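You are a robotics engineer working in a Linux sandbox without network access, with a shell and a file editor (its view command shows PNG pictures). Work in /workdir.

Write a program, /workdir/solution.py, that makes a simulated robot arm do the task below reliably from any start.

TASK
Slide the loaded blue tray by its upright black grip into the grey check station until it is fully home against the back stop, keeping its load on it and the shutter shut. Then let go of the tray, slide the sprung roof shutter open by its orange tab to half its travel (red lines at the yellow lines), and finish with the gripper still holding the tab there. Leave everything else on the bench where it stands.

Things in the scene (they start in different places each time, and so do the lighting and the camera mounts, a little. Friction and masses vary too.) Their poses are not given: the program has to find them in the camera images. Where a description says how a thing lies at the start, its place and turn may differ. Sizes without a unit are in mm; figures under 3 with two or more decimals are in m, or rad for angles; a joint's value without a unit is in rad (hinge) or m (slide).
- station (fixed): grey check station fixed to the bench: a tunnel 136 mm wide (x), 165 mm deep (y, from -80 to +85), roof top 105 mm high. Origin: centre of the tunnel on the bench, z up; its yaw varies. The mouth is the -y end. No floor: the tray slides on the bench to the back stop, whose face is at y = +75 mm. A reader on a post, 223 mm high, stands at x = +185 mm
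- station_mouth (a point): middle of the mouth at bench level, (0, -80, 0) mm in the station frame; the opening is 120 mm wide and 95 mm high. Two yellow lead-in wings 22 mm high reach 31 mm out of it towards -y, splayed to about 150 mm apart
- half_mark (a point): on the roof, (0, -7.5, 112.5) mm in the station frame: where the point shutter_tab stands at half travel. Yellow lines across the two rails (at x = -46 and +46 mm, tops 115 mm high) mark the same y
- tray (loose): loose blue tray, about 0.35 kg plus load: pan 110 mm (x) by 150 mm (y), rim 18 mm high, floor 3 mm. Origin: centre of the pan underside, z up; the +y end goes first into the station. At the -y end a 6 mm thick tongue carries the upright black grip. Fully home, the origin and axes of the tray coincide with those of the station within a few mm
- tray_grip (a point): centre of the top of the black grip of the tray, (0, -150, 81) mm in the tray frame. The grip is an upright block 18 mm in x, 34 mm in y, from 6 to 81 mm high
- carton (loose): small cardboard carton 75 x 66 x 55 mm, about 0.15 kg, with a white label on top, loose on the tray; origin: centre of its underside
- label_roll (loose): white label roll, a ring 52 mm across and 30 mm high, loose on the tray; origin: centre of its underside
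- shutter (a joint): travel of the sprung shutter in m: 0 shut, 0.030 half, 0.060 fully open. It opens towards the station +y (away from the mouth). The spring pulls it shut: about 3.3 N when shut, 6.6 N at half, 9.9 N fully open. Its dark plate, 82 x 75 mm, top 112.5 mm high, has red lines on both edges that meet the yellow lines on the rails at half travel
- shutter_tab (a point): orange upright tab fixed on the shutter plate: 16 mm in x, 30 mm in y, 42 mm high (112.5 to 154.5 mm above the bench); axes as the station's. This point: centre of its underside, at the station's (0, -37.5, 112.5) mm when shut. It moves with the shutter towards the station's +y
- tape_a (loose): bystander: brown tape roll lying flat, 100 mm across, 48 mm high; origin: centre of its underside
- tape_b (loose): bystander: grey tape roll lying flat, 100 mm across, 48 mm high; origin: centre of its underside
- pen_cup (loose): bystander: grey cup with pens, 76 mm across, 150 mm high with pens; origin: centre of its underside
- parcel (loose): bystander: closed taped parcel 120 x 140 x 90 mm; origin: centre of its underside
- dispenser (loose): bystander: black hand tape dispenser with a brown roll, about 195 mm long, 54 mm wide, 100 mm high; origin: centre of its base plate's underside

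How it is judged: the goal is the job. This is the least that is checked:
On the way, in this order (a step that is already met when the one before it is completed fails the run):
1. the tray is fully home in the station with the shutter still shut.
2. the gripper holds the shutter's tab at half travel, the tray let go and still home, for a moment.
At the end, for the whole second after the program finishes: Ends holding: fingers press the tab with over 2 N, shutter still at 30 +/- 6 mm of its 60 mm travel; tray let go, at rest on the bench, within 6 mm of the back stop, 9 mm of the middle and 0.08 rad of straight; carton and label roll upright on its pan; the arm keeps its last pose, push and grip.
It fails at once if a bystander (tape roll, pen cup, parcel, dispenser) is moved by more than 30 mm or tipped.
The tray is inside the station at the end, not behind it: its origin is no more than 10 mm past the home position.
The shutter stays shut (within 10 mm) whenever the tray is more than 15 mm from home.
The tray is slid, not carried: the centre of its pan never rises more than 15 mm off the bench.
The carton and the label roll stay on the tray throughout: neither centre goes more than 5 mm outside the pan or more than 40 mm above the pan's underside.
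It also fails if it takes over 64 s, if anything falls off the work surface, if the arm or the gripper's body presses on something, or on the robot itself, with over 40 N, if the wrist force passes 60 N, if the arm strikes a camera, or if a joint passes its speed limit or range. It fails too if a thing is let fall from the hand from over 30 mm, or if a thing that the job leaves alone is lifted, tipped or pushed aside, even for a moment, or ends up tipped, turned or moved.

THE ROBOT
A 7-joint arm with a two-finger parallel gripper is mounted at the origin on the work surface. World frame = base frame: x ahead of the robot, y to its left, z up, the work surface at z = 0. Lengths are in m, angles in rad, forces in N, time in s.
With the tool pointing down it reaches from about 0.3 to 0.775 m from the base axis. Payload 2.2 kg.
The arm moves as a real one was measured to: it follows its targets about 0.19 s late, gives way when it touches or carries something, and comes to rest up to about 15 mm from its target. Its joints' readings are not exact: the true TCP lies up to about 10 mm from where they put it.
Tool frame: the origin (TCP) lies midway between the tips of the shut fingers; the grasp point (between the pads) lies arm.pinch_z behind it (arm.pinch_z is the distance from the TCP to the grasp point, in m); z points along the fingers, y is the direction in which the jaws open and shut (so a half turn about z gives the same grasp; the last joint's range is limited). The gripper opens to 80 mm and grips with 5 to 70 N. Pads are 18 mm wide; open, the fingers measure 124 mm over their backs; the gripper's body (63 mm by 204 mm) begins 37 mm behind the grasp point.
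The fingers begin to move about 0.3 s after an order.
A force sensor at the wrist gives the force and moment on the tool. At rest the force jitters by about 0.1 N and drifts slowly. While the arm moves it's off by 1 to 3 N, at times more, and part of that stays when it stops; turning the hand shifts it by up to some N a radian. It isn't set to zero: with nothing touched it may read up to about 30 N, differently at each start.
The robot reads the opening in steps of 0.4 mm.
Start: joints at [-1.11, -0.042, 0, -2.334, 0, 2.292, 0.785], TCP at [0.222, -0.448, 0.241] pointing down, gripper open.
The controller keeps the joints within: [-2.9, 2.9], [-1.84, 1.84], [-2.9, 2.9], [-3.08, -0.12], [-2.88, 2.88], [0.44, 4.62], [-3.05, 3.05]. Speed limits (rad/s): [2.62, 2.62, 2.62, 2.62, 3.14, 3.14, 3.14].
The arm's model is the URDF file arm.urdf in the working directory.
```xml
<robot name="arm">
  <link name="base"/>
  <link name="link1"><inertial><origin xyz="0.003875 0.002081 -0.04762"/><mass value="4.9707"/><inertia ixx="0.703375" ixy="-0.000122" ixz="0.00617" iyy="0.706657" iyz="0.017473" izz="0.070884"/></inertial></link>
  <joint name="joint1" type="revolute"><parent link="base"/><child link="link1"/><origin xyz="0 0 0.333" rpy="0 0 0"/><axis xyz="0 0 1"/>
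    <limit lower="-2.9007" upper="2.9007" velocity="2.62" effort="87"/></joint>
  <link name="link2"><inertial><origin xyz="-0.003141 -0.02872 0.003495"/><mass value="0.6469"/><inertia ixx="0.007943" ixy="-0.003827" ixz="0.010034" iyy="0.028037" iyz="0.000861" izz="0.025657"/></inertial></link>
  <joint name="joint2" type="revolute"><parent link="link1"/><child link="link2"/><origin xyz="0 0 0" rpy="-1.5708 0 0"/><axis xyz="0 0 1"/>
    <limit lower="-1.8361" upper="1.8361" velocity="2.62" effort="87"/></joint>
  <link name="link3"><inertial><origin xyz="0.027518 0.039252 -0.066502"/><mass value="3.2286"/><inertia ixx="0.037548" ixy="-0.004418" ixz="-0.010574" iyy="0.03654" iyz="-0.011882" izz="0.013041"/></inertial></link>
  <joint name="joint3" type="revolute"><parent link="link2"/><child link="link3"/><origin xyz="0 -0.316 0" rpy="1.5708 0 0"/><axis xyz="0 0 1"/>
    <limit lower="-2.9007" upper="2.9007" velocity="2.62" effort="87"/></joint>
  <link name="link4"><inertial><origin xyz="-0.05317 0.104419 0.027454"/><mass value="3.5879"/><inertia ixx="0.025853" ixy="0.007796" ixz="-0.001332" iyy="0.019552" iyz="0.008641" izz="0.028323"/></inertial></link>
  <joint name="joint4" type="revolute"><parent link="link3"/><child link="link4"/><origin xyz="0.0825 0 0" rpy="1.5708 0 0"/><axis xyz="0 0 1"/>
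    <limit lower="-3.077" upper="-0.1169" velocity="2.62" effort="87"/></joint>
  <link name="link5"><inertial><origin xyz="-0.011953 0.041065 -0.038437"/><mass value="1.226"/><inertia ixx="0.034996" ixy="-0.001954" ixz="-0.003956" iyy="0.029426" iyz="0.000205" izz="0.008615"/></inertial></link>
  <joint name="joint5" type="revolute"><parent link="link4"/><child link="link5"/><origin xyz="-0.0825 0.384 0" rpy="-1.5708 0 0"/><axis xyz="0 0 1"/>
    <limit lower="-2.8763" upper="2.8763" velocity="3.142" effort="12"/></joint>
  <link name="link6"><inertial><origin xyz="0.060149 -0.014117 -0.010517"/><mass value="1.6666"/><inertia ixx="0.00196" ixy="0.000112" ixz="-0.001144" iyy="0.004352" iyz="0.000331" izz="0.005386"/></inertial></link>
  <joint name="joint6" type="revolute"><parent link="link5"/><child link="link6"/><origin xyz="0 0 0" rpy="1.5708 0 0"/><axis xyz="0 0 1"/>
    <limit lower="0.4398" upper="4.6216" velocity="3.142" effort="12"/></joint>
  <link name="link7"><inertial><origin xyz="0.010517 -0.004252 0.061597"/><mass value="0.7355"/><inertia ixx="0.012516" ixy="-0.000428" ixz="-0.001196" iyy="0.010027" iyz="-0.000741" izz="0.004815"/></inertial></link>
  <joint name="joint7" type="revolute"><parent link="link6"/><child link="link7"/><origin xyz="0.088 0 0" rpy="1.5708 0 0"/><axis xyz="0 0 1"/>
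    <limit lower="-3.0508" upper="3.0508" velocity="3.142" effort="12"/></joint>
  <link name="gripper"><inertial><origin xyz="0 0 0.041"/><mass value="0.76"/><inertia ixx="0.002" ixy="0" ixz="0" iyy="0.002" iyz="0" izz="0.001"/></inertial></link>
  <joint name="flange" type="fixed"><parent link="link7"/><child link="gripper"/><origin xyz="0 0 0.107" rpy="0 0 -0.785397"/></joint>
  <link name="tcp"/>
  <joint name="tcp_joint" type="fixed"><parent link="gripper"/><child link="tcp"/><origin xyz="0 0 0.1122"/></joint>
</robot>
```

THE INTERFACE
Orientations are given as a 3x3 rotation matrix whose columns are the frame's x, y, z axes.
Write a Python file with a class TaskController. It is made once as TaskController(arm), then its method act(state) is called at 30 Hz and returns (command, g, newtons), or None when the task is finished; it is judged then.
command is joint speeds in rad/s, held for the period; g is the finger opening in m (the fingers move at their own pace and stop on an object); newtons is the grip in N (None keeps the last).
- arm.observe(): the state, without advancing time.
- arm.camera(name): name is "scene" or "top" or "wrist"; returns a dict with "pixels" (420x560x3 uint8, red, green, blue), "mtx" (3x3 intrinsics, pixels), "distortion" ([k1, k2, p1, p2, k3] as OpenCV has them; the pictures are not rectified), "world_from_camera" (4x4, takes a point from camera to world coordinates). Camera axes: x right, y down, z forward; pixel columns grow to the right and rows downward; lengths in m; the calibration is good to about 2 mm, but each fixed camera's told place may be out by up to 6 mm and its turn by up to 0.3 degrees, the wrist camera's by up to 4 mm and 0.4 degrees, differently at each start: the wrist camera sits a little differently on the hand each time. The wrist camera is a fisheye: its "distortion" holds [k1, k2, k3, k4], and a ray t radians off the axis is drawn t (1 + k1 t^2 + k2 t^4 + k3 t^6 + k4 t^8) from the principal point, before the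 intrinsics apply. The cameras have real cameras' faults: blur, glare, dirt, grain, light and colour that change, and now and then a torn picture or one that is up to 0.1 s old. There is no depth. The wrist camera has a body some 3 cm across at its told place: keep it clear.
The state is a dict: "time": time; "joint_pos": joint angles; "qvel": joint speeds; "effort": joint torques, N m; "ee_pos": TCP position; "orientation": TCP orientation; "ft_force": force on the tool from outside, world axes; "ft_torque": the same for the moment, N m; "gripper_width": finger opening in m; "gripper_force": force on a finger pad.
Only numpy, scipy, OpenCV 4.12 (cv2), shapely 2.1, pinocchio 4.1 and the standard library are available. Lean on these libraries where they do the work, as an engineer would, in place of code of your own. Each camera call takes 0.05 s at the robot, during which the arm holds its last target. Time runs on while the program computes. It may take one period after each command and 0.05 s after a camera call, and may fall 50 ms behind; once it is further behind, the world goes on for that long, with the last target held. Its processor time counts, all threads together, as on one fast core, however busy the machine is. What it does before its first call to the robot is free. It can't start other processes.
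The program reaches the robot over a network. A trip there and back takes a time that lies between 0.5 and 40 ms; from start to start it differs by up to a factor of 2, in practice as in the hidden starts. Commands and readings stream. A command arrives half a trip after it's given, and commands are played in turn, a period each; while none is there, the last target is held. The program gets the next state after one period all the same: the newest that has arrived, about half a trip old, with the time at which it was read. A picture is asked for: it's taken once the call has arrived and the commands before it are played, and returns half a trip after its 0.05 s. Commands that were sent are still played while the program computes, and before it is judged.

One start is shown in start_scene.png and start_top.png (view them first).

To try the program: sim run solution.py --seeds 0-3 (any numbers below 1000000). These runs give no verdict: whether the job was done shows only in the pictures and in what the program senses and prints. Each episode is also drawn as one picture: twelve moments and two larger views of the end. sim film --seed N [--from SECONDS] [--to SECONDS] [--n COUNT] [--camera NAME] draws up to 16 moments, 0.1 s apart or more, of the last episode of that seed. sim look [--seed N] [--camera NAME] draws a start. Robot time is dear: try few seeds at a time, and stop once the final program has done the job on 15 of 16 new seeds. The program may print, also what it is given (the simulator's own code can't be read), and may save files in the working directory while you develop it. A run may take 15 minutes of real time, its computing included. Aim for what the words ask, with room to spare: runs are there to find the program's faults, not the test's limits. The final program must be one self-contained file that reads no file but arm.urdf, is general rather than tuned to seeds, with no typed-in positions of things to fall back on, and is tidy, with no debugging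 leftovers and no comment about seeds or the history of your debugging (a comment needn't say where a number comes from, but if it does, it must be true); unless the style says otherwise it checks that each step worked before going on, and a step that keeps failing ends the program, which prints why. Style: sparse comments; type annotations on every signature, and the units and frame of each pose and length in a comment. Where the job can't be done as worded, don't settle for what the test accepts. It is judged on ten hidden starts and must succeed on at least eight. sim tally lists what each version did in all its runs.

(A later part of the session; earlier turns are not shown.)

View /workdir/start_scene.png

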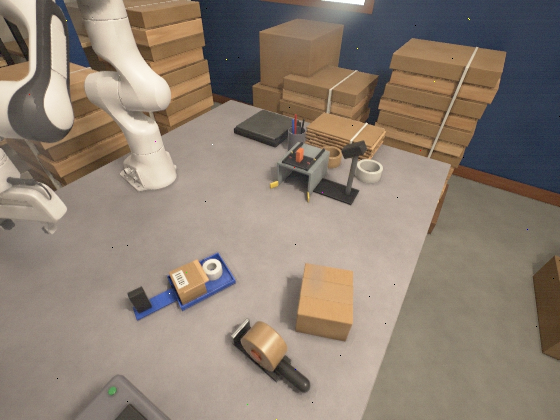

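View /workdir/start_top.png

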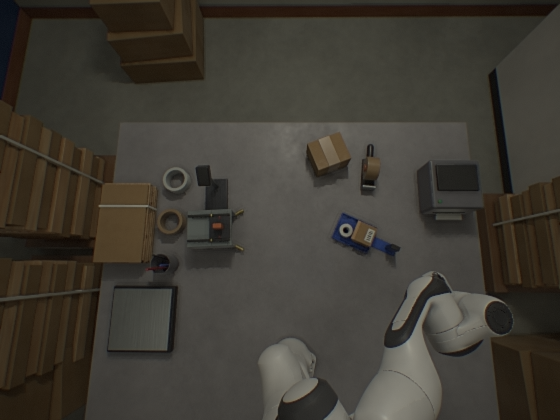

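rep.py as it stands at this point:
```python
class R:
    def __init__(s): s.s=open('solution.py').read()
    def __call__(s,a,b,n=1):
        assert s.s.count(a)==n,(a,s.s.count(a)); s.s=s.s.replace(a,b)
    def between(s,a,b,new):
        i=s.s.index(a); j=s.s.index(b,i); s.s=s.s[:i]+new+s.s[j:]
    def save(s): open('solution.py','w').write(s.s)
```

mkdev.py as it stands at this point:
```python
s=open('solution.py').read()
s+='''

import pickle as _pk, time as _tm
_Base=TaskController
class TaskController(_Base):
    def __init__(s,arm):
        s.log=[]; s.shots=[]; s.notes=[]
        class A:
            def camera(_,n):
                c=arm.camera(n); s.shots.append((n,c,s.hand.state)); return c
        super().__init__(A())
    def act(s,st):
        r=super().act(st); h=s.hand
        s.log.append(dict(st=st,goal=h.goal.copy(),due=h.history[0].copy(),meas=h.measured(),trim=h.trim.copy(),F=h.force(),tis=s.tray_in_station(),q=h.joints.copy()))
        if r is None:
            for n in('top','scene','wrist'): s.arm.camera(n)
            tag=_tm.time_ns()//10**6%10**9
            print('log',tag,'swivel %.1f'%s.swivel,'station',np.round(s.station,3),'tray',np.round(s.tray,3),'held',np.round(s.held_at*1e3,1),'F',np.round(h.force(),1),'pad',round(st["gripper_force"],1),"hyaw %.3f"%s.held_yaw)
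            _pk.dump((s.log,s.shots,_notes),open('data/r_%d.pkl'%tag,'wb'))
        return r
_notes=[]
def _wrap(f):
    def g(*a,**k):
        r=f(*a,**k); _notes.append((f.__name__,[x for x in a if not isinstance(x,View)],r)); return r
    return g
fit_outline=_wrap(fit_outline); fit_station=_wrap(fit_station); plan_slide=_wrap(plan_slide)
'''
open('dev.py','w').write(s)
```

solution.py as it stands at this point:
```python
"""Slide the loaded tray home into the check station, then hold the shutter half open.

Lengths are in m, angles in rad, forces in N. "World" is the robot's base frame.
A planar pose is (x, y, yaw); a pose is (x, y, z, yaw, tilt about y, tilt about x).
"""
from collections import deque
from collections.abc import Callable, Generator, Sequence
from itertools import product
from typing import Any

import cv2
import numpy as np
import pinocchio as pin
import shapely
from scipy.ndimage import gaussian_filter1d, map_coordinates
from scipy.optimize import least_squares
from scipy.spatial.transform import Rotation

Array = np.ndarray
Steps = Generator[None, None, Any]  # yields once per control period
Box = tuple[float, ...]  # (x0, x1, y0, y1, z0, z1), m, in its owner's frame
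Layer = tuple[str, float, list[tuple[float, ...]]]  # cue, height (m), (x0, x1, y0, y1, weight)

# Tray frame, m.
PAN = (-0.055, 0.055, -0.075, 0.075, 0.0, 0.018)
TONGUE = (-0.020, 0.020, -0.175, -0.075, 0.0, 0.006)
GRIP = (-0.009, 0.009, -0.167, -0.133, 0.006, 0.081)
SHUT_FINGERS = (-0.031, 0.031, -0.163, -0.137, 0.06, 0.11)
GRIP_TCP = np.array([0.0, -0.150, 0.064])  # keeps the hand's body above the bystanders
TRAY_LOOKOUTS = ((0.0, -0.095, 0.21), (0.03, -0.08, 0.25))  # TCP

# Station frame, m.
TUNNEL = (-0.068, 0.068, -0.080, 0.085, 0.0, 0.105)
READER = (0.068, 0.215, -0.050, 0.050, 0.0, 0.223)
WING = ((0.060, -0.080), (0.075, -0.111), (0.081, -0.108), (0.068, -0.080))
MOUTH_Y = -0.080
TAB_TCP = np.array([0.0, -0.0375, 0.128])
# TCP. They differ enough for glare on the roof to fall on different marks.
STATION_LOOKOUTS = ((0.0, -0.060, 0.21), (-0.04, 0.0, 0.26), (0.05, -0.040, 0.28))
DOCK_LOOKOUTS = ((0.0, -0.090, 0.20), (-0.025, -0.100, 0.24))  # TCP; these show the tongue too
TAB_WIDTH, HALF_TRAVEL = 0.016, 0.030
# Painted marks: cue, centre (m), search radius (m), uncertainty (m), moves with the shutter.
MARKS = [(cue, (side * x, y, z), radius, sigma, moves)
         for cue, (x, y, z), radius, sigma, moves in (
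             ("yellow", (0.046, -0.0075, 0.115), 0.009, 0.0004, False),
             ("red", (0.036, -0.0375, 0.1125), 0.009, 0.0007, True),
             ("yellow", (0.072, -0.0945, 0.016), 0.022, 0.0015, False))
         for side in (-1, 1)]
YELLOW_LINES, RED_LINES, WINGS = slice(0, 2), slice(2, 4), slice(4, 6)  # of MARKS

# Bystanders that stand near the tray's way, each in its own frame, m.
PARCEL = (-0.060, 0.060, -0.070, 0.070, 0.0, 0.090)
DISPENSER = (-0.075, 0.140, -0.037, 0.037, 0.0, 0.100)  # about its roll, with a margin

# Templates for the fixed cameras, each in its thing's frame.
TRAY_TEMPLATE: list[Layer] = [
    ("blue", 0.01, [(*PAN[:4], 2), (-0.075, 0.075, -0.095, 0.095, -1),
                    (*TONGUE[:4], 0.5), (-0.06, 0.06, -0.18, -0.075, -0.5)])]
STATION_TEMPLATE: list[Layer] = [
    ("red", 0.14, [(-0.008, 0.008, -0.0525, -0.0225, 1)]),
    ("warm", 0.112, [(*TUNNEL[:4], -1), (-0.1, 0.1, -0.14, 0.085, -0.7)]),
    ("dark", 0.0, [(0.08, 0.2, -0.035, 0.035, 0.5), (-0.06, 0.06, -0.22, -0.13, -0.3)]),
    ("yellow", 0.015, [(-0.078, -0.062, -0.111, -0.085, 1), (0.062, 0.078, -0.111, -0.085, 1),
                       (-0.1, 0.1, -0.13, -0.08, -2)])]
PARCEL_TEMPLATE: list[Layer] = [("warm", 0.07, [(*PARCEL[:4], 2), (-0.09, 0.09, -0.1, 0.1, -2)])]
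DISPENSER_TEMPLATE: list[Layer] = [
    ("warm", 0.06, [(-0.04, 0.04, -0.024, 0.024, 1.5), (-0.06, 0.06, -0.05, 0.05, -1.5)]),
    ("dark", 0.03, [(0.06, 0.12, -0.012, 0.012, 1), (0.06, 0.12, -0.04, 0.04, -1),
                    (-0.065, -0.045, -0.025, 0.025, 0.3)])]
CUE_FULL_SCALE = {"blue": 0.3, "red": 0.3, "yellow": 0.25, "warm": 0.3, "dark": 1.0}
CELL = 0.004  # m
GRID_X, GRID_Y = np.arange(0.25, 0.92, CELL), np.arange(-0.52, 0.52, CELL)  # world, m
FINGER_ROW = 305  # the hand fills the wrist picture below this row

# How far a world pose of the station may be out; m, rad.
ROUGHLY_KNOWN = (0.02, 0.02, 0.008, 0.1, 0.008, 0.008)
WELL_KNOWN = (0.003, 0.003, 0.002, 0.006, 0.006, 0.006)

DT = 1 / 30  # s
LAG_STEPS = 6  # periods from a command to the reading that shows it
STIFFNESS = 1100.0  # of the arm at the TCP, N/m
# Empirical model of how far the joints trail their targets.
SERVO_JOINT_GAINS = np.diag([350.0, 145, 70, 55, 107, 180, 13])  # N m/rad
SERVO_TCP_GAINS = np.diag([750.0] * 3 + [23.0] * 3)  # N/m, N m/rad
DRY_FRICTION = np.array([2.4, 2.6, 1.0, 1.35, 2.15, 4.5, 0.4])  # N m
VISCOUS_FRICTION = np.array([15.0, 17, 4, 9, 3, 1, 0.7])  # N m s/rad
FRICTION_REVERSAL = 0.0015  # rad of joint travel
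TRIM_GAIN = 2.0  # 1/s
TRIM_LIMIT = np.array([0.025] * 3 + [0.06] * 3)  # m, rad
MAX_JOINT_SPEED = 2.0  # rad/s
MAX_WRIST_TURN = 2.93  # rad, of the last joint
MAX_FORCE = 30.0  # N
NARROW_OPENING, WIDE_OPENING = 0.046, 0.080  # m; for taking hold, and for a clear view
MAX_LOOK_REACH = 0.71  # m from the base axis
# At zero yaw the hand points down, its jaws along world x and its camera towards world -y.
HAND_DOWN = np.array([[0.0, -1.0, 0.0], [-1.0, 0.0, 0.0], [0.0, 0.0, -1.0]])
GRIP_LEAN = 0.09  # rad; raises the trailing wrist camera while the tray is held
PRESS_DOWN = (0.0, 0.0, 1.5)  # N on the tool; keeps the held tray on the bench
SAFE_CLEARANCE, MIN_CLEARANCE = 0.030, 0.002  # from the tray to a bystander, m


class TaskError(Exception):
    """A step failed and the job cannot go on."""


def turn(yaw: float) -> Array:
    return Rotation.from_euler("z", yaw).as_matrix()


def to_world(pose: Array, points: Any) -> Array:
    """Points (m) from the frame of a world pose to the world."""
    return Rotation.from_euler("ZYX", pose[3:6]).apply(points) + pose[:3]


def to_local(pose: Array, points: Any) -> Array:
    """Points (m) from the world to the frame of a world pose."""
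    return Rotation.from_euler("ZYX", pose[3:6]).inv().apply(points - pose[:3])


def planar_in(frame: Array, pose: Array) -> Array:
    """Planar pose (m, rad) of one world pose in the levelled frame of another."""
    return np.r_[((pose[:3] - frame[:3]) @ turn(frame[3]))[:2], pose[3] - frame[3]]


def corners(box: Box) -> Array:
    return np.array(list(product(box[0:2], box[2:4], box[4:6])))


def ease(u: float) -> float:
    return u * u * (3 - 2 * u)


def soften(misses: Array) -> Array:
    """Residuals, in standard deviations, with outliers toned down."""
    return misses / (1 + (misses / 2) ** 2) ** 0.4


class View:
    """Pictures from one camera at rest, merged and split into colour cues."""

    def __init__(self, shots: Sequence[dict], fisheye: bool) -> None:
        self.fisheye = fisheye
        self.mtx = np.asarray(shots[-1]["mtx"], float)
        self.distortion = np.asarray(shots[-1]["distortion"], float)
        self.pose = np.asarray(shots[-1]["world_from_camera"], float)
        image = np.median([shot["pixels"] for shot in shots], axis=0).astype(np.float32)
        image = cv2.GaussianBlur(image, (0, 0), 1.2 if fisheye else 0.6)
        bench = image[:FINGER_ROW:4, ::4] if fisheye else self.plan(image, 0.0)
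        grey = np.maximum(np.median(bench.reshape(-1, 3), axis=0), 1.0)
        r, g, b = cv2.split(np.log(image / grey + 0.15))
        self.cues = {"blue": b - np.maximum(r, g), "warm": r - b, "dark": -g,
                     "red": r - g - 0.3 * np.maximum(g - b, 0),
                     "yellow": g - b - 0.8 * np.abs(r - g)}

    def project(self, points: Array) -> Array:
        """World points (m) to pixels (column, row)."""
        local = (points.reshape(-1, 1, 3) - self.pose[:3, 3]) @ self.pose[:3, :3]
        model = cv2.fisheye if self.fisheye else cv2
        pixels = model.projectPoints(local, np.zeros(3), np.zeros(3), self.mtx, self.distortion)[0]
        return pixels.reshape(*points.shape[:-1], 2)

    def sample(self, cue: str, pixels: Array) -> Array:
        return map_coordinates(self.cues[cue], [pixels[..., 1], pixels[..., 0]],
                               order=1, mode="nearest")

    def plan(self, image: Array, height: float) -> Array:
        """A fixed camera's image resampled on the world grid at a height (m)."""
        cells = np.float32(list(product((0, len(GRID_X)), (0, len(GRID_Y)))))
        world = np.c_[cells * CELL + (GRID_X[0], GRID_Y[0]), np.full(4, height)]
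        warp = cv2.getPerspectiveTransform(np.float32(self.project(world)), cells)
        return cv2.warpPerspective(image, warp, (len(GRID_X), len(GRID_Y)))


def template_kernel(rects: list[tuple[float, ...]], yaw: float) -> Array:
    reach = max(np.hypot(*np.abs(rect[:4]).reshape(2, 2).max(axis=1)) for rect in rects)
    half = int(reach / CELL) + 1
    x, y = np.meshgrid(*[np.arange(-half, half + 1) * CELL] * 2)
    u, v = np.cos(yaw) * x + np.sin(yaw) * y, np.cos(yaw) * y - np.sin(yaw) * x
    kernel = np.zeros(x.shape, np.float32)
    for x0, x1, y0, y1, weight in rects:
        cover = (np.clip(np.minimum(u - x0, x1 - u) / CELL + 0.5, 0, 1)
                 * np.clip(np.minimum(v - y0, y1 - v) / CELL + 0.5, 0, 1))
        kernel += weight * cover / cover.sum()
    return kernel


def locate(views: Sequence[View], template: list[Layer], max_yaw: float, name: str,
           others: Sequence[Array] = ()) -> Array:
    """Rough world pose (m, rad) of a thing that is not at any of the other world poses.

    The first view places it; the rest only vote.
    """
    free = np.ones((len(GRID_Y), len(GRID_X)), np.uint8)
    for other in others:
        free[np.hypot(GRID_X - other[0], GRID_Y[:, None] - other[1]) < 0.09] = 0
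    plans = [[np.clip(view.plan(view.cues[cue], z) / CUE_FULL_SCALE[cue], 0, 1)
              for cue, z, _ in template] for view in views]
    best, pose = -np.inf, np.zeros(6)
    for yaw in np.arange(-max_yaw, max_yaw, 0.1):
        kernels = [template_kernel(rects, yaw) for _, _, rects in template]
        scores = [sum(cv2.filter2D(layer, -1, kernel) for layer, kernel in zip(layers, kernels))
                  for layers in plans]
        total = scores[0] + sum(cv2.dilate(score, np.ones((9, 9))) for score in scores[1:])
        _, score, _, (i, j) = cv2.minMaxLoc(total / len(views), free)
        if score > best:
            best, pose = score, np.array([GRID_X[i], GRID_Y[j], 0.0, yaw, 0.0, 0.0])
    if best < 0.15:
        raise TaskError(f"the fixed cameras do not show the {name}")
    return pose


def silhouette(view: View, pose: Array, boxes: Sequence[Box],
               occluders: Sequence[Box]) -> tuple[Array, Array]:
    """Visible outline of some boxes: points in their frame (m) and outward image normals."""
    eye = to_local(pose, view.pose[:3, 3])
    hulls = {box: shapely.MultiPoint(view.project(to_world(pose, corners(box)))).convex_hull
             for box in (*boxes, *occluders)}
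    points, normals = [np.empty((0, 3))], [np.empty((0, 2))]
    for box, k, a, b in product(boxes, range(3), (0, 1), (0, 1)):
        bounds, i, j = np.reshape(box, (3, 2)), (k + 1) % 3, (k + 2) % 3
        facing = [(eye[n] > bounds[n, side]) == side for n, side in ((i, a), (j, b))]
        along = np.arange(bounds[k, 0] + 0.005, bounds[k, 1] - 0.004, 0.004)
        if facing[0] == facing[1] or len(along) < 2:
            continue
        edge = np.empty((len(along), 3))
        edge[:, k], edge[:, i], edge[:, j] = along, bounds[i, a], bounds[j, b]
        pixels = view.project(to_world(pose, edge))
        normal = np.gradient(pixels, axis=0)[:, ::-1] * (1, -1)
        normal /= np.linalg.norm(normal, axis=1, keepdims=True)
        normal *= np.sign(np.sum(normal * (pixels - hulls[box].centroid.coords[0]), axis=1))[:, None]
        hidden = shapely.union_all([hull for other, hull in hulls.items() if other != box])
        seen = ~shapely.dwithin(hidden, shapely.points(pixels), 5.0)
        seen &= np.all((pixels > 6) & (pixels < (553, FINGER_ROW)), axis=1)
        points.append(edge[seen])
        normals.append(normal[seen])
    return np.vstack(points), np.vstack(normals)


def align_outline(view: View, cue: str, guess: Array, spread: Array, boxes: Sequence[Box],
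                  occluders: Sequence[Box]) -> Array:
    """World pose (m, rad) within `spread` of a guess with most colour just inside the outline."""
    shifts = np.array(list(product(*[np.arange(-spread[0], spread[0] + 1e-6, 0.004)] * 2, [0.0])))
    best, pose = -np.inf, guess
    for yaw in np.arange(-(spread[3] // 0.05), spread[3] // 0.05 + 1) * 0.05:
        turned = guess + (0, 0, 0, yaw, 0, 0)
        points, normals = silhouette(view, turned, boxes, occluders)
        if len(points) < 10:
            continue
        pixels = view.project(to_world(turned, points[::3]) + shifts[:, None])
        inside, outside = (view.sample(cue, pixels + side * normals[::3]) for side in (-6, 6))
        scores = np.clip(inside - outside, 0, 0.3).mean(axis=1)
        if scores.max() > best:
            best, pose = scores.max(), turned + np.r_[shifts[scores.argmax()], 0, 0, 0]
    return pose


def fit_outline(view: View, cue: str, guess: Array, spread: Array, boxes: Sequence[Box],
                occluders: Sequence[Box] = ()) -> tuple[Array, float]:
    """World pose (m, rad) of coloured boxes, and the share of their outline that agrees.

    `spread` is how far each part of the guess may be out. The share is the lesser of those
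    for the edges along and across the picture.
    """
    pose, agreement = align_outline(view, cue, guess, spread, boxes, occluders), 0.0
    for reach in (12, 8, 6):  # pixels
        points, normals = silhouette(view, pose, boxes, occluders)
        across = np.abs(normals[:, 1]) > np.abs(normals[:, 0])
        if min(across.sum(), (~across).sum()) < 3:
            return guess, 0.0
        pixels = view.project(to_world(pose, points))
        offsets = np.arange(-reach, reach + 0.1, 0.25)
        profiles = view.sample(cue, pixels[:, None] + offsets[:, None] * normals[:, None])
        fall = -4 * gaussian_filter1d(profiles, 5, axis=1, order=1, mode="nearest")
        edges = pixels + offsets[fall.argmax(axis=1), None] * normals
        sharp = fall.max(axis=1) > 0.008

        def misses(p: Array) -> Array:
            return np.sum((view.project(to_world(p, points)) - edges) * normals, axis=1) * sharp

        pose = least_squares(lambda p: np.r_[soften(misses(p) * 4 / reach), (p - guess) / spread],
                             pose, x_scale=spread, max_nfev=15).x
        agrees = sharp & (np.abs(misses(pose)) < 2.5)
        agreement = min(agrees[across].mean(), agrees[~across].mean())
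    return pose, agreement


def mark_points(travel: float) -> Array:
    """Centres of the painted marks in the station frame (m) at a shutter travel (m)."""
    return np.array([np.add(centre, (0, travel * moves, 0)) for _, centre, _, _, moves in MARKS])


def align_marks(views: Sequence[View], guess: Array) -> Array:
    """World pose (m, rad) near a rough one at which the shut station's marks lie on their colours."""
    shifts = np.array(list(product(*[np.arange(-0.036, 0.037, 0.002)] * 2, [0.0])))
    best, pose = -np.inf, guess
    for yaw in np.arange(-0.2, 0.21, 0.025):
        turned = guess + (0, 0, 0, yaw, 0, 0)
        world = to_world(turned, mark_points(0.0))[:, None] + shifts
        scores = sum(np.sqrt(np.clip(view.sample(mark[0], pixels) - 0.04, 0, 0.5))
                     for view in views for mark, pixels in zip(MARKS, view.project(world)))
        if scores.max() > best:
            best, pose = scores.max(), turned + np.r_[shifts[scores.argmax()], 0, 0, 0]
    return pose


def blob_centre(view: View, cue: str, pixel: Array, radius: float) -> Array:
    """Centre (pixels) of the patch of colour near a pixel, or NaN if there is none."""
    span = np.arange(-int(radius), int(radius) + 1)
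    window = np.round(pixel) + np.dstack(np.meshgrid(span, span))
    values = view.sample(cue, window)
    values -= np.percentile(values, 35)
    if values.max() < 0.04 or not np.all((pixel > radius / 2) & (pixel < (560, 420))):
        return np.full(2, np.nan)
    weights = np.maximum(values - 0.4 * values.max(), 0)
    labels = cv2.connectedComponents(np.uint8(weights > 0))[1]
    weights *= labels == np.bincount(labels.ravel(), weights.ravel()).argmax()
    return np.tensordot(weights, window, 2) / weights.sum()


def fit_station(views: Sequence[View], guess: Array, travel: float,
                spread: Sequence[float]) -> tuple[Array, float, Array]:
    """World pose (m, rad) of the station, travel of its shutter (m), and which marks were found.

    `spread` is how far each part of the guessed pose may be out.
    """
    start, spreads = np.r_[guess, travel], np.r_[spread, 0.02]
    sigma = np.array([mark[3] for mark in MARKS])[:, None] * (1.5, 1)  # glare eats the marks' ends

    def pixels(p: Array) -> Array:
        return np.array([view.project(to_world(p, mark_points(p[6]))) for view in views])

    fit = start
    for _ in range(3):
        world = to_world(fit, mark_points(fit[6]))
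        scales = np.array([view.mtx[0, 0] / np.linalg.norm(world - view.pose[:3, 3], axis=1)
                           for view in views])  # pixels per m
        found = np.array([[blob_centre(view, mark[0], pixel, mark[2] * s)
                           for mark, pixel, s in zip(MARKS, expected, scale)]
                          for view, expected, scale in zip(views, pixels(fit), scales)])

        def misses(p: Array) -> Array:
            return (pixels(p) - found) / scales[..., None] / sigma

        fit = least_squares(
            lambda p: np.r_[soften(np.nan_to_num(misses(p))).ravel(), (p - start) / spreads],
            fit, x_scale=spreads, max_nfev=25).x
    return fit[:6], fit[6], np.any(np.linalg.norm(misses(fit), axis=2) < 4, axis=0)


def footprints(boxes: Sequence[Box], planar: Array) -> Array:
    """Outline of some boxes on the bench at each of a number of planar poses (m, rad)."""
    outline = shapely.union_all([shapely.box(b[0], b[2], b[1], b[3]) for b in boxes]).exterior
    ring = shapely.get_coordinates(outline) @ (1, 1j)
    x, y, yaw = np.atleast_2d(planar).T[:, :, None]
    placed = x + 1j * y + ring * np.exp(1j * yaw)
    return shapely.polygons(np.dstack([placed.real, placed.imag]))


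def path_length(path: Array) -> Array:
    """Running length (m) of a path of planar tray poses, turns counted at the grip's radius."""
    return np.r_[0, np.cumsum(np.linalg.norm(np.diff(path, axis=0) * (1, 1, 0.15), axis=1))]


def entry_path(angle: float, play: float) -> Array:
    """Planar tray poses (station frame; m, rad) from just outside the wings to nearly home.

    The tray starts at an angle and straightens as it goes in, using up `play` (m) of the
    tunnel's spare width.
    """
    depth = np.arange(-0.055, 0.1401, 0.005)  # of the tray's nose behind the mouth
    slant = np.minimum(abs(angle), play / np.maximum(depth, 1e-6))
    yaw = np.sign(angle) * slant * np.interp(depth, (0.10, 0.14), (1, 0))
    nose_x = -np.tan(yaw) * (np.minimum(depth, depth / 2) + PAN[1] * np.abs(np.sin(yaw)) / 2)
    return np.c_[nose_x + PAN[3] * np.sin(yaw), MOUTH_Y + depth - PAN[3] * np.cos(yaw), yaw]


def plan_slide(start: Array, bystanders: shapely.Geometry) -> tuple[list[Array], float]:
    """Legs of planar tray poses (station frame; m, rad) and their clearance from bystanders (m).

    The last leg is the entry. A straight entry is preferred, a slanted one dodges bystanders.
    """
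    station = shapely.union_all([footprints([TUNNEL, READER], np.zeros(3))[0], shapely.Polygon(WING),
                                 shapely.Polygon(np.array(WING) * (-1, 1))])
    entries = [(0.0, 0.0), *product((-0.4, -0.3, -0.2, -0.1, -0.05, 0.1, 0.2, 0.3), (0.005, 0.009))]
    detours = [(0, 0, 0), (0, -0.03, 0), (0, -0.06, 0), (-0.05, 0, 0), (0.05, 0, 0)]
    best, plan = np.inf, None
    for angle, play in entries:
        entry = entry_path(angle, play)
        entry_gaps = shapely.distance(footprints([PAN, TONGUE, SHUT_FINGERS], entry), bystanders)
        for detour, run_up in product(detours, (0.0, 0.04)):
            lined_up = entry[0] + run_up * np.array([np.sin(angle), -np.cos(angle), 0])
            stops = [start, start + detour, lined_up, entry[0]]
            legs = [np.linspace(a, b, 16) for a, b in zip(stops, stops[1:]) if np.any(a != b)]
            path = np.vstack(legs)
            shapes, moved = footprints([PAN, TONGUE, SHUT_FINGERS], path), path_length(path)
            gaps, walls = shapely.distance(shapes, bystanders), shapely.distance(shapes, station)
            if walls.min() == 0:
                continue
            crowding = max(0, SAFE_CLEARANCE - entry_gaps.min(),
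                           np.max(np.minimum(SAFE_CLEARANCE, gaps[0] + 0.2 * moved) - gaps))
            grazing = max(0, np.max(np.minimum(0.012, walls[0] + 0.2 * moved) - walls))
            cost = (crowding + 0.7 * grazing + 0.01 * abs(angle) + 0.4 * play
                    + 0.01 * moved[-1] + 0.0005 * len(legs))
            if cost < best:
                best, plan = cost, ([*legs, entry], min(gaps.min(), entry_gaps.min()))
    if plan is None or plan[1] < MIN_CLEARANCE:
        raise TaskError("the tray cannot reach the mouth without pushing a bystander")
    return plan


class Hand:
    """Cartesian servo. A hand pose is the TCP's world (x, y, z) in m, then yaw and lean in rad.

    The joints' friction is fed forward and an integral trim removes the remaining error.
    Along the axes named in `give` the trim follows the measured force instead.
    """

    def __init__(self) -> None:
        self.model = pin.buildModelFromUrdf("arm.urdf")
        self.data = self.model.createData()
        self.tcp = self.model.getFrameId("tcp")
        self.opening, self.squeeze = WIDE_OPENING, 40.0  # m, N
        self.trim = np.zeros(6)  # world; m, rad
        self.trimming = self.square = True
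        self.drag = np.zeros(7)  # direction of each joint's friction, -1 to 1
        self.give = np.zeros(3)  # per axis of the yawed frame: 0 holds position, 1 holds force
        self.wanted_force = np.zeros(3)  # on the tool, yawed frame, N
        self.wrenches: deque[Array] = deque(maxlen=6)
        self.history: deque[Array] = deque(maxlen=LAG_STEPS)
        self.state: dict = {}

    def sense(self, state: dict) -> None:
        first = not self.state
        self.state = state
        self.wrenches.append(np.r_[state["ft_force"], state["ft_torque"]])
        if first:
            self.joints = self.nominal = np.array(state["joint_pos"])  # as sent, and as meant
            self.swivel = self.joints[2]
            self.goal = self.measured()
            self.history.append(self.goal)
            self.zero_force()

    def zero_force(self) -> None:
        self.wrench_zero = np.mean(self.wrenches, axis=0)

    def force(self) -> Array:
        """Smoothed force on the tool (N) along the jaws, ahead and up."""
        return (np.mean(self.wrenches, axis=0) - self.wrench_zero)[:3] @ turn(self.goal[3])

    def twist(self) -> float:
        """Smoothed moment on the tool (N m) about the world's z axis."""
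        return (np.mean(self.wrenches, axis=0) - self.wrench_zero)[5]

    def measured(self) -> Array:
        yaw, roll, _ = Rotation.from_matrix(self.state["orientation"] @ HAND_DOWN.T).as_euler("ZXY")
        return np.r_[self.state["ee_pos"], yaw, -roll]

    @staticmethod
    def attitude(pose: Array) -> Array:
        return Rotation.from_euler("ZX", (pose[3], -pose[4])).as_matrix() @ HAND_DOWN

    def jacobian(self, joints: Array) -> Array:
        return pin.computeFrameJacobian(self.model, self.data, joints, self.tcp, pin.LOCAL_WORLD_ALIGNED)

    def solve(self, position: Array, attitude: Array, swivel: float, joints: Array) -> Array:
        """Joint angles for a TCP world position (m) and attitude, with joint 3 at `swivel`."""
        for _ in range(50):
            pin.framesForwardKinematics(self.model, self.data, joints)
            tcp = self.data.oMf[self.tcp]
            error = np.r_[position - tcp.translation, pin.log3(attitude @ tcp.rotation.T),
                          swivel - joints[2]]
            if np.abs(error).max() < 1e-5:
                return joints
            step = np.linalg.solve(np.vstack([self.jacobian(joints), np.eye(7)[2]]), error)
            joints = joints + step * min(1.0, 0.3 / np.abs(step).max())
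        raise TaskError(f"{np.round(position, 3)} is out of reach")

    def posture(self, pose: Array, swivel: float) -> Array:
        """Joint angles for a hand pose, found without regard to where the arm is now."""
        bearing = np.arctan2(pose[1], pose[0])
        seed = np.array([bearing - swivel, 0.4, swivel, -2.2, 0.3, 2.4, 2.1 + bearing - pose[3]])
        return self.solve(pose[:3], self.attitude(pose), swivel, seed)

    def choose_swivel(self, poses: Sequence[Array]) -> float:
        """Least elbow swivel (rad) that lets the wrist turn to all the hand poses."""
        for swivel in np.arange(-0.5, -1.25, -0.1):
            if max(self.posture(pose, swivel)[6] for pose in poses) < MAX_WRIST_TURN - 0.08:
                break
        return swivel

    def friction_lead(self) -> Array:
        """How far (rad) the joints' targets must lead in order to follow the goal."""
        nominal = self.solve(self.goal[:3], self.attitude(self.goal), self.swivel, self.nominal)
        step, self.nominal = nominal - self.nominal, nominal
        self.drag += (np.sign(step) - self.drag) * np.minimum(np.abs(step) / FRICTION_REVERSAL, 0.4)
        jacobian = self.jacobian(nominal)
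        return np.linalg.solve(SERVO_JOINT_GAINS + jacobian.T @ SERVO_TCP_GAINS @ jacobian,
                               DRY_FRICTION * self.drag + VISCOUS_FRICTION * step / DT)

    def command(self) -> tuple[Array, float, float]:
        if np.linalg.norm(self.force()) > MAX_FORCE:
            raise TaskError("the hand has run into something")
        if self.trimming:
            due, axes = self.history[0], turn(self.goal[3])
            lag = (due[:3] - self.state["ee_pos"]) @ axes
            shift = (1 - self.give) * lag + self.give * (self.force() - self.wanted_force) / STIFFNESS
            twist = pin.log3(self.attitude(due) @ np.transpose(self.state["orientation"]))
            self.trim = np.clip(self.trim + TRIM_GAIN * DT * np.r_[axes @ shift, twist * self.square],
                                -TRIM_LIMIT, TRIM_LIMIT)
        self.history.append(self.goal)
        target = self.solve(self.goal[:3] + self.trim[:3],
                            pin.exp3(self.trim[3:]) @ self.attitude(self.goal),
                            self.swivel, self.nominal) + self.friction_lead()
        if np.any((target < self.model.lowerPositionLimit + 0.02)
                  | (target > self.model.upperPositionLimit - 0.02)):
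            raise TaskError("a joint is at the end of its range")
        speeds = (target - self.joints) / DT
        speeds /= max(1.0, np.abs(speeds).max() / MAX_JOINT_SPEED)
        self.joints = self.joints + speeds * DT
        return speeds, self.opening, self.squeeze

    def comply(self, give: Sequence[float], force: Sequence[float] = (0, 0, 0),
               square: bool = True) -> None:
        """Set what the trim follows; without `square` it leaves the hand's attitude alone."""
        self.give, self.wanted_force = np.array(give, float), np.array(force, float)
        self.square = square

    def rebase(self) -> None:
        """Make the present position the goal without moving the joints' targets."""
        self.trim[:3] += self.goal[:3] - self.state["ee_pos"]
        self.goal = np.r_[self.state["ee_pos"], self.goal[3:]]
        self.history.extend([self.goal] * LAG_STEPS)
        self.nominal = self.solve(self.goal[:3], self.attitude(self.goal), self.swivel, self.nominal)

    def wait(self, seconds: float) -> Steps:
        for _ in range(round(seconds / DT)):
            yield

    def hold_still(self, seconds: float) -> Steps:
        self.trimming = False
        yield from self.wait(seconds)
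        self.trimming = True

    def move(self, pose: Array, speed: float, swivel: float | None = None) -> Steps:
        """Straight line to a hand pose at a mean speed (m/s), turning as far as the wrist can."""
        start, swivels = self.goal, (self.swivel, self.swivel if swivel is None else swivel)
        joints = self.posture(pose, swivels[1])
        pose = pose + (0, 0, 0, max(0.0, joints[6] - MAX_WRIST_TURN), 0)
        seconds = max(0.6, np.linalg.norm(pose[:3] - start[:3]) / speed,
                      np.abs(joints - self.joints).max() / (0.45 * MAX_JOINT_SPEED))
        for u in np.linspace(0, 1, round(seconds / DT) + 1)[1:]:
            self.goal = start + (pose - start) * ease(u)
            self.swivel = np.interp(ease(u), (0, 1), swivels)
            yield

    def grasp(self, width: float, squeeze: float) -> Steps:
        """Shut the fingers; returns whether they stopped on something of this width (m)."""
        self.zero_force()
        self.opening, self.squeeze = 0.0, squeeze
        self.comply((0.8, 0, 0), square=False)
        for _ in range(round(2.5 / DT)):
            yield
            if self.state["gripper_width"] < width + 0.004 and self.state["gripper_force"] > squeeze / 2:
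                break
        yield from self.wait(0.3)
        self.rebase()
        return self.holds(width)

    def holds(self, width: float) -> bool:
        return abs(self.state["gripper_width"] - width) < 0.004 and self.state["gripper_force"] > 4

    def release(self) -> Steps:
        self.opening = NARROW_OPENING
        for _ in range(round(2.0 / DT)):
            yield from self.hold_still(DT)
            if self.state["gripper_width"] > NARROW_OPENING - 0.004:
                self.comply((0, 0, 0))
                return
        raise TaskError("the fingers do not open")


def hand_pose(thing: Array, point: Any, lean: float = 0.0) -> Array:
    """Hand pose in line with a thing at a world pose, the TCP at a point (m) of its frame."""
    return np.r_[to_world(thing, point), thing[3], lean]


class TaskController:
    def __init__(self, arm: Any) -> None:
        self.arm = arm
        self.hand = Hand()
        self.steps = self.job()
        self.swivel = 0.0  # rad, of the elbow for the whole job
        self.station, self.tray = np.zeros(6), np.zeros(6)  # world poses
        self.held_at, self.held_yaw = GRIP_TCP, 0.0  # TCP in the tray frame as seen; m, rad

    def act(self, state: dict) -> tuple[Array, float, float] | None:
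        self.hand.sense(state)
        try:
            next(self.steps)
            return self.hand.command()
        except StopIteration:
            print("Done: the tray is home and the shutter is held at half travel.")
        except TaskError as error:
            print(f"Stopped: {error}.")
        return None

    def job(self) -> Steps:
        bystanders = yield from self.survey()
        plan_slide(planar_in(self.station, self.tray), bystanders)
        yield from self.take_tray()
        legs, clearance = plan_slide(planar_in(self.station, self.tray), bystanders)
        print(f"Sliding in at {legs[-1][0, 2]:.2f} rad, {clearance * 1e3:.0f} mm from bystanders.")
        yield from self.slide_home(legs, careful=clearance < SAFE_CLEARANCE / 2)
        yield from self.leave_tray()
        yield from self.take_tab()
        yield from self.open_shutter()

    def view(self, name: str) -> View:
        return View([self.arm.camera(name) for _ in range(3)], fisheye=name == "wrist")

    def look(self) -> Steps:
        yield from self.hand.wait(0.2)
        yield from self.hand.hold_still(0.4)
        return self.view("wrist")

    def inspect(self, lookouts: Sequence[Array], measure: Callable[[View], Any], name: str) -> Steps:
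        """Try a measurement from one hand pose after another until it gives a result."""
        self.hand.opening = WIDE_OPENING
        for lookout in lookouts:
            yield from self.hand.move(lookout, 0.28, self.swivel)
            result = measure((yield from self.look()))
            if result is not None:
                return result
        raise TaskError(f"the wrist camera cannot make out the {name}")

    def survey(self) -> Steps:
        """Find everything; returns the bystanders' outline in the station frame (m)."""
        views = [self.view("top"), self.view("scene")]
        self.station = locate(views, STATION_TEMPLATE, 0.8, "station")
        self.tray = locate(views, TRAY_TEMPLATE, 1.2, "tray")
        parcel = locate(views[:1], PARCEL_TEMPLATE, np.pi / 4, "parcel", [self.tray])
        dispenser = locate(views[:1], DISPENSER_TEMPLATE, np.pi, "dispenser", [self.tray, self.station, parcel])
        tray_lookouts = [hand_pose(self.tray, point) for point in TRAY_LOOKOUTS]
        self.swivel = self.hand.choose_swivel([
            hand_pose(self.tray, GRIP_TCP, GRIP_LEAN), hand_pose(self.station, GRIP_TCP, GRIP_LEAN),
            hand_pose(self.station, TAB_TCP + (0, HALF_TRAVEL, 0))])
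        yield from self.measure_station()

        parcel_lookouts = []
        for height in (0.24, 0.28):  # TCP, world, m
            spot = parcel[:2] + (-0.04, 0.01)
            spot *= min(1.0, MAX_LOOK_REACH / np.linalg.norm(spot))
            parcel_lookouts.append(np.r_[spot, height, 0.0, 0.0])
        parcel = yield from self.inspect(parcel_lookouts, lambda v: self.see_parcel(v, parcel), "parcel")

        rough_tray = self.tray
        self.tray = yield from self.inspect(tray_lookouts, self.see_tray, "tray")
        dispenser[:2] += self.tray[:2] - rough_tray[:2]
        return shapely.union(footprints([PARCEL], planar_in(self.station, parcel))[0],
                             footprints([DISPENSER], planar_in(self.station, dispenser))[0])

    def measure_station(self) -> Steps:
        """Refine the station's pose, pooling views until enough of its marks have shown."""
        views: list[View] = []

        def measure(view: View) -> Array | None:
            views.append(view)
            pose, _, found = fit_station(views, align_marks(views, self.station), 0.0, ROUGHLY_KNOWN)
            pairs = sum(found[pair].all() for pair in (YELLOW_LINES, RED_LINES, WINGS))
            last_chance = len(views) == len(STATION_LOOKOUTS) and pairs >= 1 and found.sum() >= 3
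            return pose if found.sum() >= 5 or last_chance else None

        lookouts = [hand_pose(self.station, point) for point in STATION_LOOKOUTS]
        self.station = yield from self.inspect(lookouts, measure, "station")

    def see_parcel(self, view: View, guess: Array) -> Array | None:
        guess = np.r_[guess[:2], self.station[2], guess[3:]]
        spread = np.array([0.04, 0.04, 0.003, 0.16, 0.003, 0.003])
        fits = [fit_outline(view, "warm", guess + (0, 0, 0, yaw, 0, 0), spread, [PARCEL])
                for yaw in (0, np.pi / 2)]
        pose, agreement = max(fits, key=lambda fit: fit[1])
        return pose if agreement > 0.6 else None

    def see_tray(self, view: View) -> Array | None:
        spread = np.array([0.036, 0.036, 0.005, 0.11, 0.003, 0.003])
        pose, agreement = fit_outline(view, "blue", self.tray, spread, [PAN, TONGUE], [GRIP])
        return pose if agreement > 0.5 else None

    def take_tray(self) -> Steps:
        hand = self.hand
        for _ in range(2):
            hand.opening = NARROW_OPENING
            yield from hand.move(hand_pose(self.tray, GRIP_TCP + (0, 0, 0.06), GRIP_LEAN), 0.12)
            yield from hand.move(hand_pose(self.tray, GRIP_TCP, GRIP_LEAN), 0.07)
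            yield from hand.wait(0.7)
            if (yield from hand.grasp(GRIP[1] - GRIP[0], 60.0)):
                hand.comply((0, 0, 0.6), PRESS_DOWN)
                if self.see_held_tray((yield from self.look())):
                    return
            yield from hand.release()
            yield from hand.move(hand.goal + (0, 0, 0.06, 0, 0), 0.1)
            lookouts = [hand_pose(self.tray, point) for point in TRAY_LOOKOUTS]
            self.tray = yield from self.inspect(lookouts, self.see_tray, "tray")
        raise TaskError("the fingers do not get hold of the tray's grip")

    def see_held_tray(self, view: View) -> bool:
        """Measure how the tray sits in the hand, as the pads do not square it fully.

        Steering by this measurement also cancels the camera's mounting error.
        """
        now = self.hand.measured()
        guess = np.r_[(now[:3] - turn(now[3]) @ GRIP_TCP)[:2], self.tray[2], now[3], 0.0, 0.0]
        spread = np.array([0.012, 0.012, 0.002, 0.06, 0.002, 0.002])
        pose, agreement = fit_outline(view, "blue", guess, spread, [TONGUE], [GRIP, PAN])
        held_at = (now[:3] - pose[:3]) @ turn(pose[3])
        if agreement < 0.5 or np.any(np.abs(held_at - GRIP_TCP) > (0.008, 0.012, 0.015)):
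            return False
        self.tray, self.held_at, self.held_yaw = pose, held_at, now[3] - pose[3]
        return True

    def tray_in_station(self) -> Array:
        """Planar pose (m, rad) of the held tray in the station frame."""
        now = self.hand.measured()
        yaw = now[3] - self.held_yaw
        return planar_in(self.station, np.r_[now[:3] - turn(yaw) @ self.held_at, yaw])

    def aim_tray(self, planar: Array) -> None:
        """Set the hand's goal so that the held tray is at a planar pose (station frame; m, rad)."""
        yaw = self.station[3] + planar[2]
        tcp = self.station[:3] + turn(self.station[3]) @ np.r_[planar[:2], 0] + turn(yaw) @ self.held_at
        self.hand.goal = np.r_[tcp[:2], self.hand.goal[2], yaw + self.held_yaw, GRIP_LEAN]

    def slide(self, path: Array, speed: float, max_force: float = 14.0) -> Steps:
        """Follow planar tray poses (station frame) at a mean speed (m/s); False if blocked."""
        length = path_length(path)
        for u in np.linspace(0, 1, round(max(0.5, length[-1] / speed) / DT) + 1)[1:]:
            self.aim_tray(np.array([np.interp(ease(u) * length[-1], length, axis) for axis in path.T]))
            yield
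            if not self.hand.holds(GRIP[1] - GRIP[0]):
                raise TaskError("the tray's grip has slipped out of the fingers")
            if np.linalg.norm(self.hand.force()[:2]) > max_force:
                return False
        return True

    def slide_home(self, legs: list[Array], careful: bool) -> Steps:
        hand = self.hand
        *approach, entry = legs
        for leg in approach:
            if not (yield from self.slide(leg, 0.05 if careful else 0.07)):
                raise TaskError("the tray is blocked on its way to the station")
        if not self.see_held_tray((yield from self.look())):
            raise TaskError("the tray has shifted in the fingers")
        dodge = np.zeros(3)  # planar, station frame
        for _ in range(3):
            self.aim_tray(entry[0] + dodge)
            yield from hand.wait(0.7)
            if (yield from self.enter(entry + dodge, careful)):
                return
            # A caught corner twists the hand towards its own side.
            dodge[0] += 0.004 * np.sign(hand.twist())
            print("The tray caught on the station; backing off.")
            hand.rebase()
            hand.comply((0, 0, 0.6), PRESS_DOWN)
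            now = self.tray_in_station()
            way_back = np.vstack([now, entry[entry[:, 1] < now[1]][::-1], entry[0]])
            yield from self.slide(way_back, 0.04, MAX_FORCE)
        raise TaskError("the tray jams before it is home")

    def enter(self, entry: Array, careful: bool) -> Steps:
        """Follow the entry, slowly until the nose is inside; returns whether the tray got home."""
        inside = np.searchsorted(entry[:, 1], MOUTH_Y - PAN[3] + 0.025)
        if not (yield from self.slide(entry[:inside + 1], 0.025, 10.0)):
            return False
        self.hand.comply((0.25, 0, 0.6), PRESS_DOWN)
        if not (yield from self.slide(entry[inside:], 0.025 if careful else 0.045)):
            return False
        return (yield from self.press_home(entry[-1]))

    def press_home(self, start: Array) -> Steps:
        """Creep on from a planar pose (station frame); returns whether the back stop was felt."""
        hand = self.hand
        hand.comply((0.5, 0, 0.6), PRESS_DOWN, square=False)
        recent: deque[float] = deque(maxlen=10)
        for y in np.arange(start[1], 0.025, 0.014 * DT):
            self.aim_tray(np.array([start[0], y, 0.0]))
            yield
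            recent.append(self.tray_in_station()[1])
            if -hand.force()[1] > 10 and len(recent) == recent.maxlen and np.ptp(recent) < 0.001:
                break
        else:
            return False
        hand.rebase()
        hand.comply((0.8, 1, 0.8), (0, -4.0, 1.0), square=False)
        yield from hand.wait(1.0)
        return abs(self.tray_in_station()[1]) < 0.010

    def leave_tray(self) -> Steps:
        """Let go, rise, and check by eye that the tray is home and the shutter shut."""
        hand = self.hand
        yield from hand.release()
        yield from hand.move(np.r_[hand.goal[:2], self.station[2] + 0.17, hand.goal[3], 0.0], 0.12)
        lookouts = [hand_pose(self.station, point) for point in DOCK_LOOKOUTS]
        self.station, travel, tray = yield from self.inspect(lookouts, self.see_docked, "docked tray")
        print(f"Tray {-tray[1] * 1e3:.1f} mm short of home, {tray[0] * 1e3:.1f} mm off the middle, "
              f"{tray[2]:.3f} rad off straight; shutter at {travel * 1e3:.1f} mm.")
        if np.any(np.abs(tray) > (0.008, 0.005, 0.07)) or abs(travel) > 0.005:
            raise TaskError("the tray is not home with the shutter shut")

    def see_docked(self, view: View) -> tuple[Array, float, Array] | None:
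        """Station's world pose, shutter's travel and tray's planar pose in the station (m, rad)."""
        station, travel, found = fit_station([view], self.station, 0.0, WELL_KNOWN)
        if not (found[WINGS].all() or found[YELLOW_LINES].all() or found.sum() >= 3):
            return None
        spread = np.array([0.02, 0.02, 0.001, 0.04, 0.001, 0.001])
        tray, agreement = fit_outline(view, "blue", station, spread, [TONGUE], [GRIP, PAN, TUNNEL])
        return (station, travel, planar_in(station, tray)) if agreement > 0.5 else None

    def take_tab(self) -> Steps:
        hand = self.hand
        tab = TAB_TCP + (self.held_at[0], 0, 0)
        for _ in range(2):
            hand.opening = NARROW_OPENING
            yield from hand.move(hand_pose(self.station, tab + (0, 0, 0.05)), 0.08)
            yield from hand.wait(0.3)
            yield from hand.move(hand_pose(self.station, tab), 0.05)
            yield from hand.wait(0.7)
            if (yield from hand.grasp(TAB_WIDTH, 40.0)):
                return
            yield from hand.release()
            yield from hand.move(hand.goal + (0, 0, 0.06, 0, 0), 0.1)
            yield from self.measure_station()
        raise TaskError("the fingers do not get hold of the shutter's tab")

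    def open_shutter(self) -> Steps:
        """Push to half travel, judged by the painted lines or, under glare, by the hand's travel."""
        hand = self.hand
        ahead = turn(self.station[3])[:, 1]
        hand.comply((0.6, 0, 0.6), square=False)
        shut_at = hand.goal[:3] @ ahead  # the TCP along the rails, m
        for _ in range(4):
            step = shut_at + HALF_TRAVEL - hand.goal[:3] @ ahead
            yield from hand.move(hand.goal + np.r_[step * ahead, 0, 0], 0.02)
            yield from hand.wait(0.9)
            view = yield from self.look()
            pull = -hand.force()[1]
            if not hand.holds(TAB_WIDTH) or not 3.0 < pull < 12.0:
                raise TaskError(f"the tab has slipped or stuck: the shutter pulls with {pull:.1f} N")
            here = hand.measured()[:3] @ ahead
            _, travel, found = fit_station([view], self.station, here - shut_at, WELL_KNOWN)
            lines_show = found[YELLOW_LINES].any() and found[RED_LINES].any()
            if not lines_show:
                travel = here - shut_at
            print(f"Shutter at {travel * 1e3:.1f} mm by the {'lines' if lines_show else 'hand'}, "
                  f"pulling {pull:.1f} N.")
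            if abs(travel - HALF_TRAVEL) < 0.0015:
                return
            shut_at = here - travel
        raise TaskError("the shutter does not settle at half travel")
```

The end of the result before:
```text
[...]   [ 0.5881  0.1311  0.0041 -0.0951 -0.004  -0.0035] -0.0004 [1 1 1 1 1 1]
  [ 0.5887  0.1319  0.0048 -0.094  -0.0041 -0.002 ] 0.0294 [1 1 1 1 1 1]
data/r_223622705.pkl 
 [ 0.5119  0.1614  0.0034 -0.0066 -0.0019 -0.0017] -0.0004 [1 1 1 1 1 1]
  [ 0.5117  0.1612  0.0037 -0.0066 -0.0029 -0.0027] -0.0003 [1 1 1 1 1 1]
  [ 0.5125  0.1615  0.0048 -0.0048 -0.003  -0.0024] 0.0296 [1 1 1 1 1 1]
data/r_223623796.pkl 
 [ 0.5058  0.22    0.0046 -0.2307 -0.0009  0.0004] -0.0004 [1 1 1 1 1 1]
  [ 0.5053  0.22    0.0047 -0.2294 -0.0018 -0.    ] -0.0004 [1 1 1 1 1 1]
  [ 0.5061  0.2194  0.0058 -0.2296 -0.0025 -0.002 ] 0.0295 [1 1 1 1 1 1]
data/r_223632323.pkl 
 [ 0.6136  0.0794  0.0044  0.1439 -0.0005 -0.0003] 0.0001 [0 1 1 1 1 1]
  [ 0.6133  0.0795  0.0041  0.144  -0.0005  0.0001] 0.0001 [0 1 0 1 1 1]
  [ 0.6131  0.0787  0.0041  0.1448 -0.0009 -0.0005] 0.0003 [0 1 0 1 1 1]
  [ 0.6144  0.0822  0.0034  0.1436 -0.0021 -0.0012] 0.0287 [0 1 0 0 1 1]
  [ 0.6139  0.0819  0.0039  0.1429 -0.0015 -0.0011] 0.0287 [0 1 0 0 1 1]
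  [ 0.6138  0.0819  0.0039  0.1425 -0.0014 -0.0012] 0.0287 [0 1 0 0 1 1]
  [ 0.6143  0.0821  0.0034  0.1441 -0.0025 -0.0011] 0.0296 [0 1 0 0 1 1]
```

```bash
cd /workdir; python3 - <<'E'
from rep import R
rep=R()
rep('np.array([0.025] * 3 + [0.06] * 3)','np.array([0.035] * 3 + [0.06] * 3)')
rep('''            pull = -hand.force()[1]
            if not hand.holds(TAB_WIDTH) or not 3.0 < pull < 12.0:
                raise TaskError(f"the tab has slipped or stuck: the shutter pulls with {pull:.1f} N")
            here = hand.measured()[:3] @ ahead
''','''            if not hand.holds(TAB_WIDTH):
                raise TaskError("the tab has slipped out of the fingers")
            here, pull = hand.measured()[:3] @ ahead, -hand.force()[1]
''')
rep('''            if not lines_show:
                travel = here - shut_at
''','''            if not lines_show:
                travel = here - shut_at
                if not 4.0 < pull < 10.0:
                    raise TaskError(f"the lines do not show and a pull of {pull:.1f} N is not the spring's")
''')
rep('''        print(f"Tray {-tray[1] * 1e3:.1f} mm short of home, {tray[0] * 1e3:.1f} mm off the middle, "
              f"{tray[2]:.3f} rad off straight; shutter at {travel * 1e3:.1f} mm.")
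        if np.any(np.abs(tray) > (0.008, 0.005, 0.07)) or abs(travel) > 0.005:''','''        print(f"Tray let go at x {tray[0] * 1e3:+.1f} mm, y {tray[1] * 1e3:+.1f} mm, "
              f"yaw {tray[2]:+.3f} rad from home.")
        if np.any(np.abs(tray) > (0.008, 0.006, 0.07)) or abs(travel) > 0.005:''')
rep('''        plan_slide(planar_in(self.station, self.tray), bystanders)
        yield from self.take_tray()''','''        plan_slide(planar_in(self.station, self.tray), bystanders)  # stops here if there is no way in
        yield from self.take_tray()''')
rep.save()
E
python3 mkdev.py
# fault injection: station believed 8 mm to one side during the slide; first two looks at it discarded
sed -e 's/^        \*approach, entry = legs/        self.station = self.station + np.r_[turn(self.station[3])[:, 0] * 0.008, 0, 0, 0]\n&/' -e 's/return pose if found.sum() >= 5 or last_chance else None/return pose if last_chance else None/' dev.py > fault.py
sim run fault.py --seeds 3 & sim run dev.py --seeds 53 & wait
```

```text
seed 3: ran (32.27 s, 1.02 s of it while the program computed)
  peaks (forces smoothed over 0.04 s; joint_speed as a share of its limit): {'wrist_N': 13.85, 'joint_speed': 0.48}
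  printed:
    Sliding in at -0.05 rad, 34 mm from bystanders.
    The tray caught on the station; backing off.
    The tray caught on the station; backing off.
    The tray caught on the station; backing off.
    Stopped: the tray jams before it is home.
    log 223765581 swivel -0.5 station [ 0.593  0.054  0.006  0.066 -0.006 -0.004] tray [ 0.603 -0.154  0.008  0.012  0.    -0.   ] held [  -0.9 -152.3   62.8] F [0.8 0.4 0.8] pad 59.7 hyaw -0.013
seed 3 drawn, picture: /workdir/pics/film_13_3.png
1 run
seed 53: ran (50.41 s, 0.92 s of it while the program computed)
  peaks (forces smoothed over 0.04 s; joint_speed as a share of its limit): {'wrist_N': 18.64, 'joint_speed': 0.49}
  printed:
    Sliding in at -0.40 rad, 28 mm from bystanders.
    The tray caught on the station; backing off.
    The tray caught on the station; backing off.
    Tray let go at x -4.7 mm, y -1.8 mm, yaw +0.002 rad from home.
    Shutter at 29.3 mm by the lines, pulling 7.1 N.
    Done: the tray is home and the shutter is held at half travel.
    log 223778700 swivel -0.5 station [ 0.596  0.155  0.003  0.277 -0.004 -0.005] tray [ 0.607 -0.054  0.007 -0.128  0.    -0.   ] held [  -2.  -151.9   62.2] F [ 0.3 -7.1 -0.9] pad 39.7 hyaw -0.018
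seed 53 drawn, picture: /workdir/pics/film_14_53.png
1 run
```

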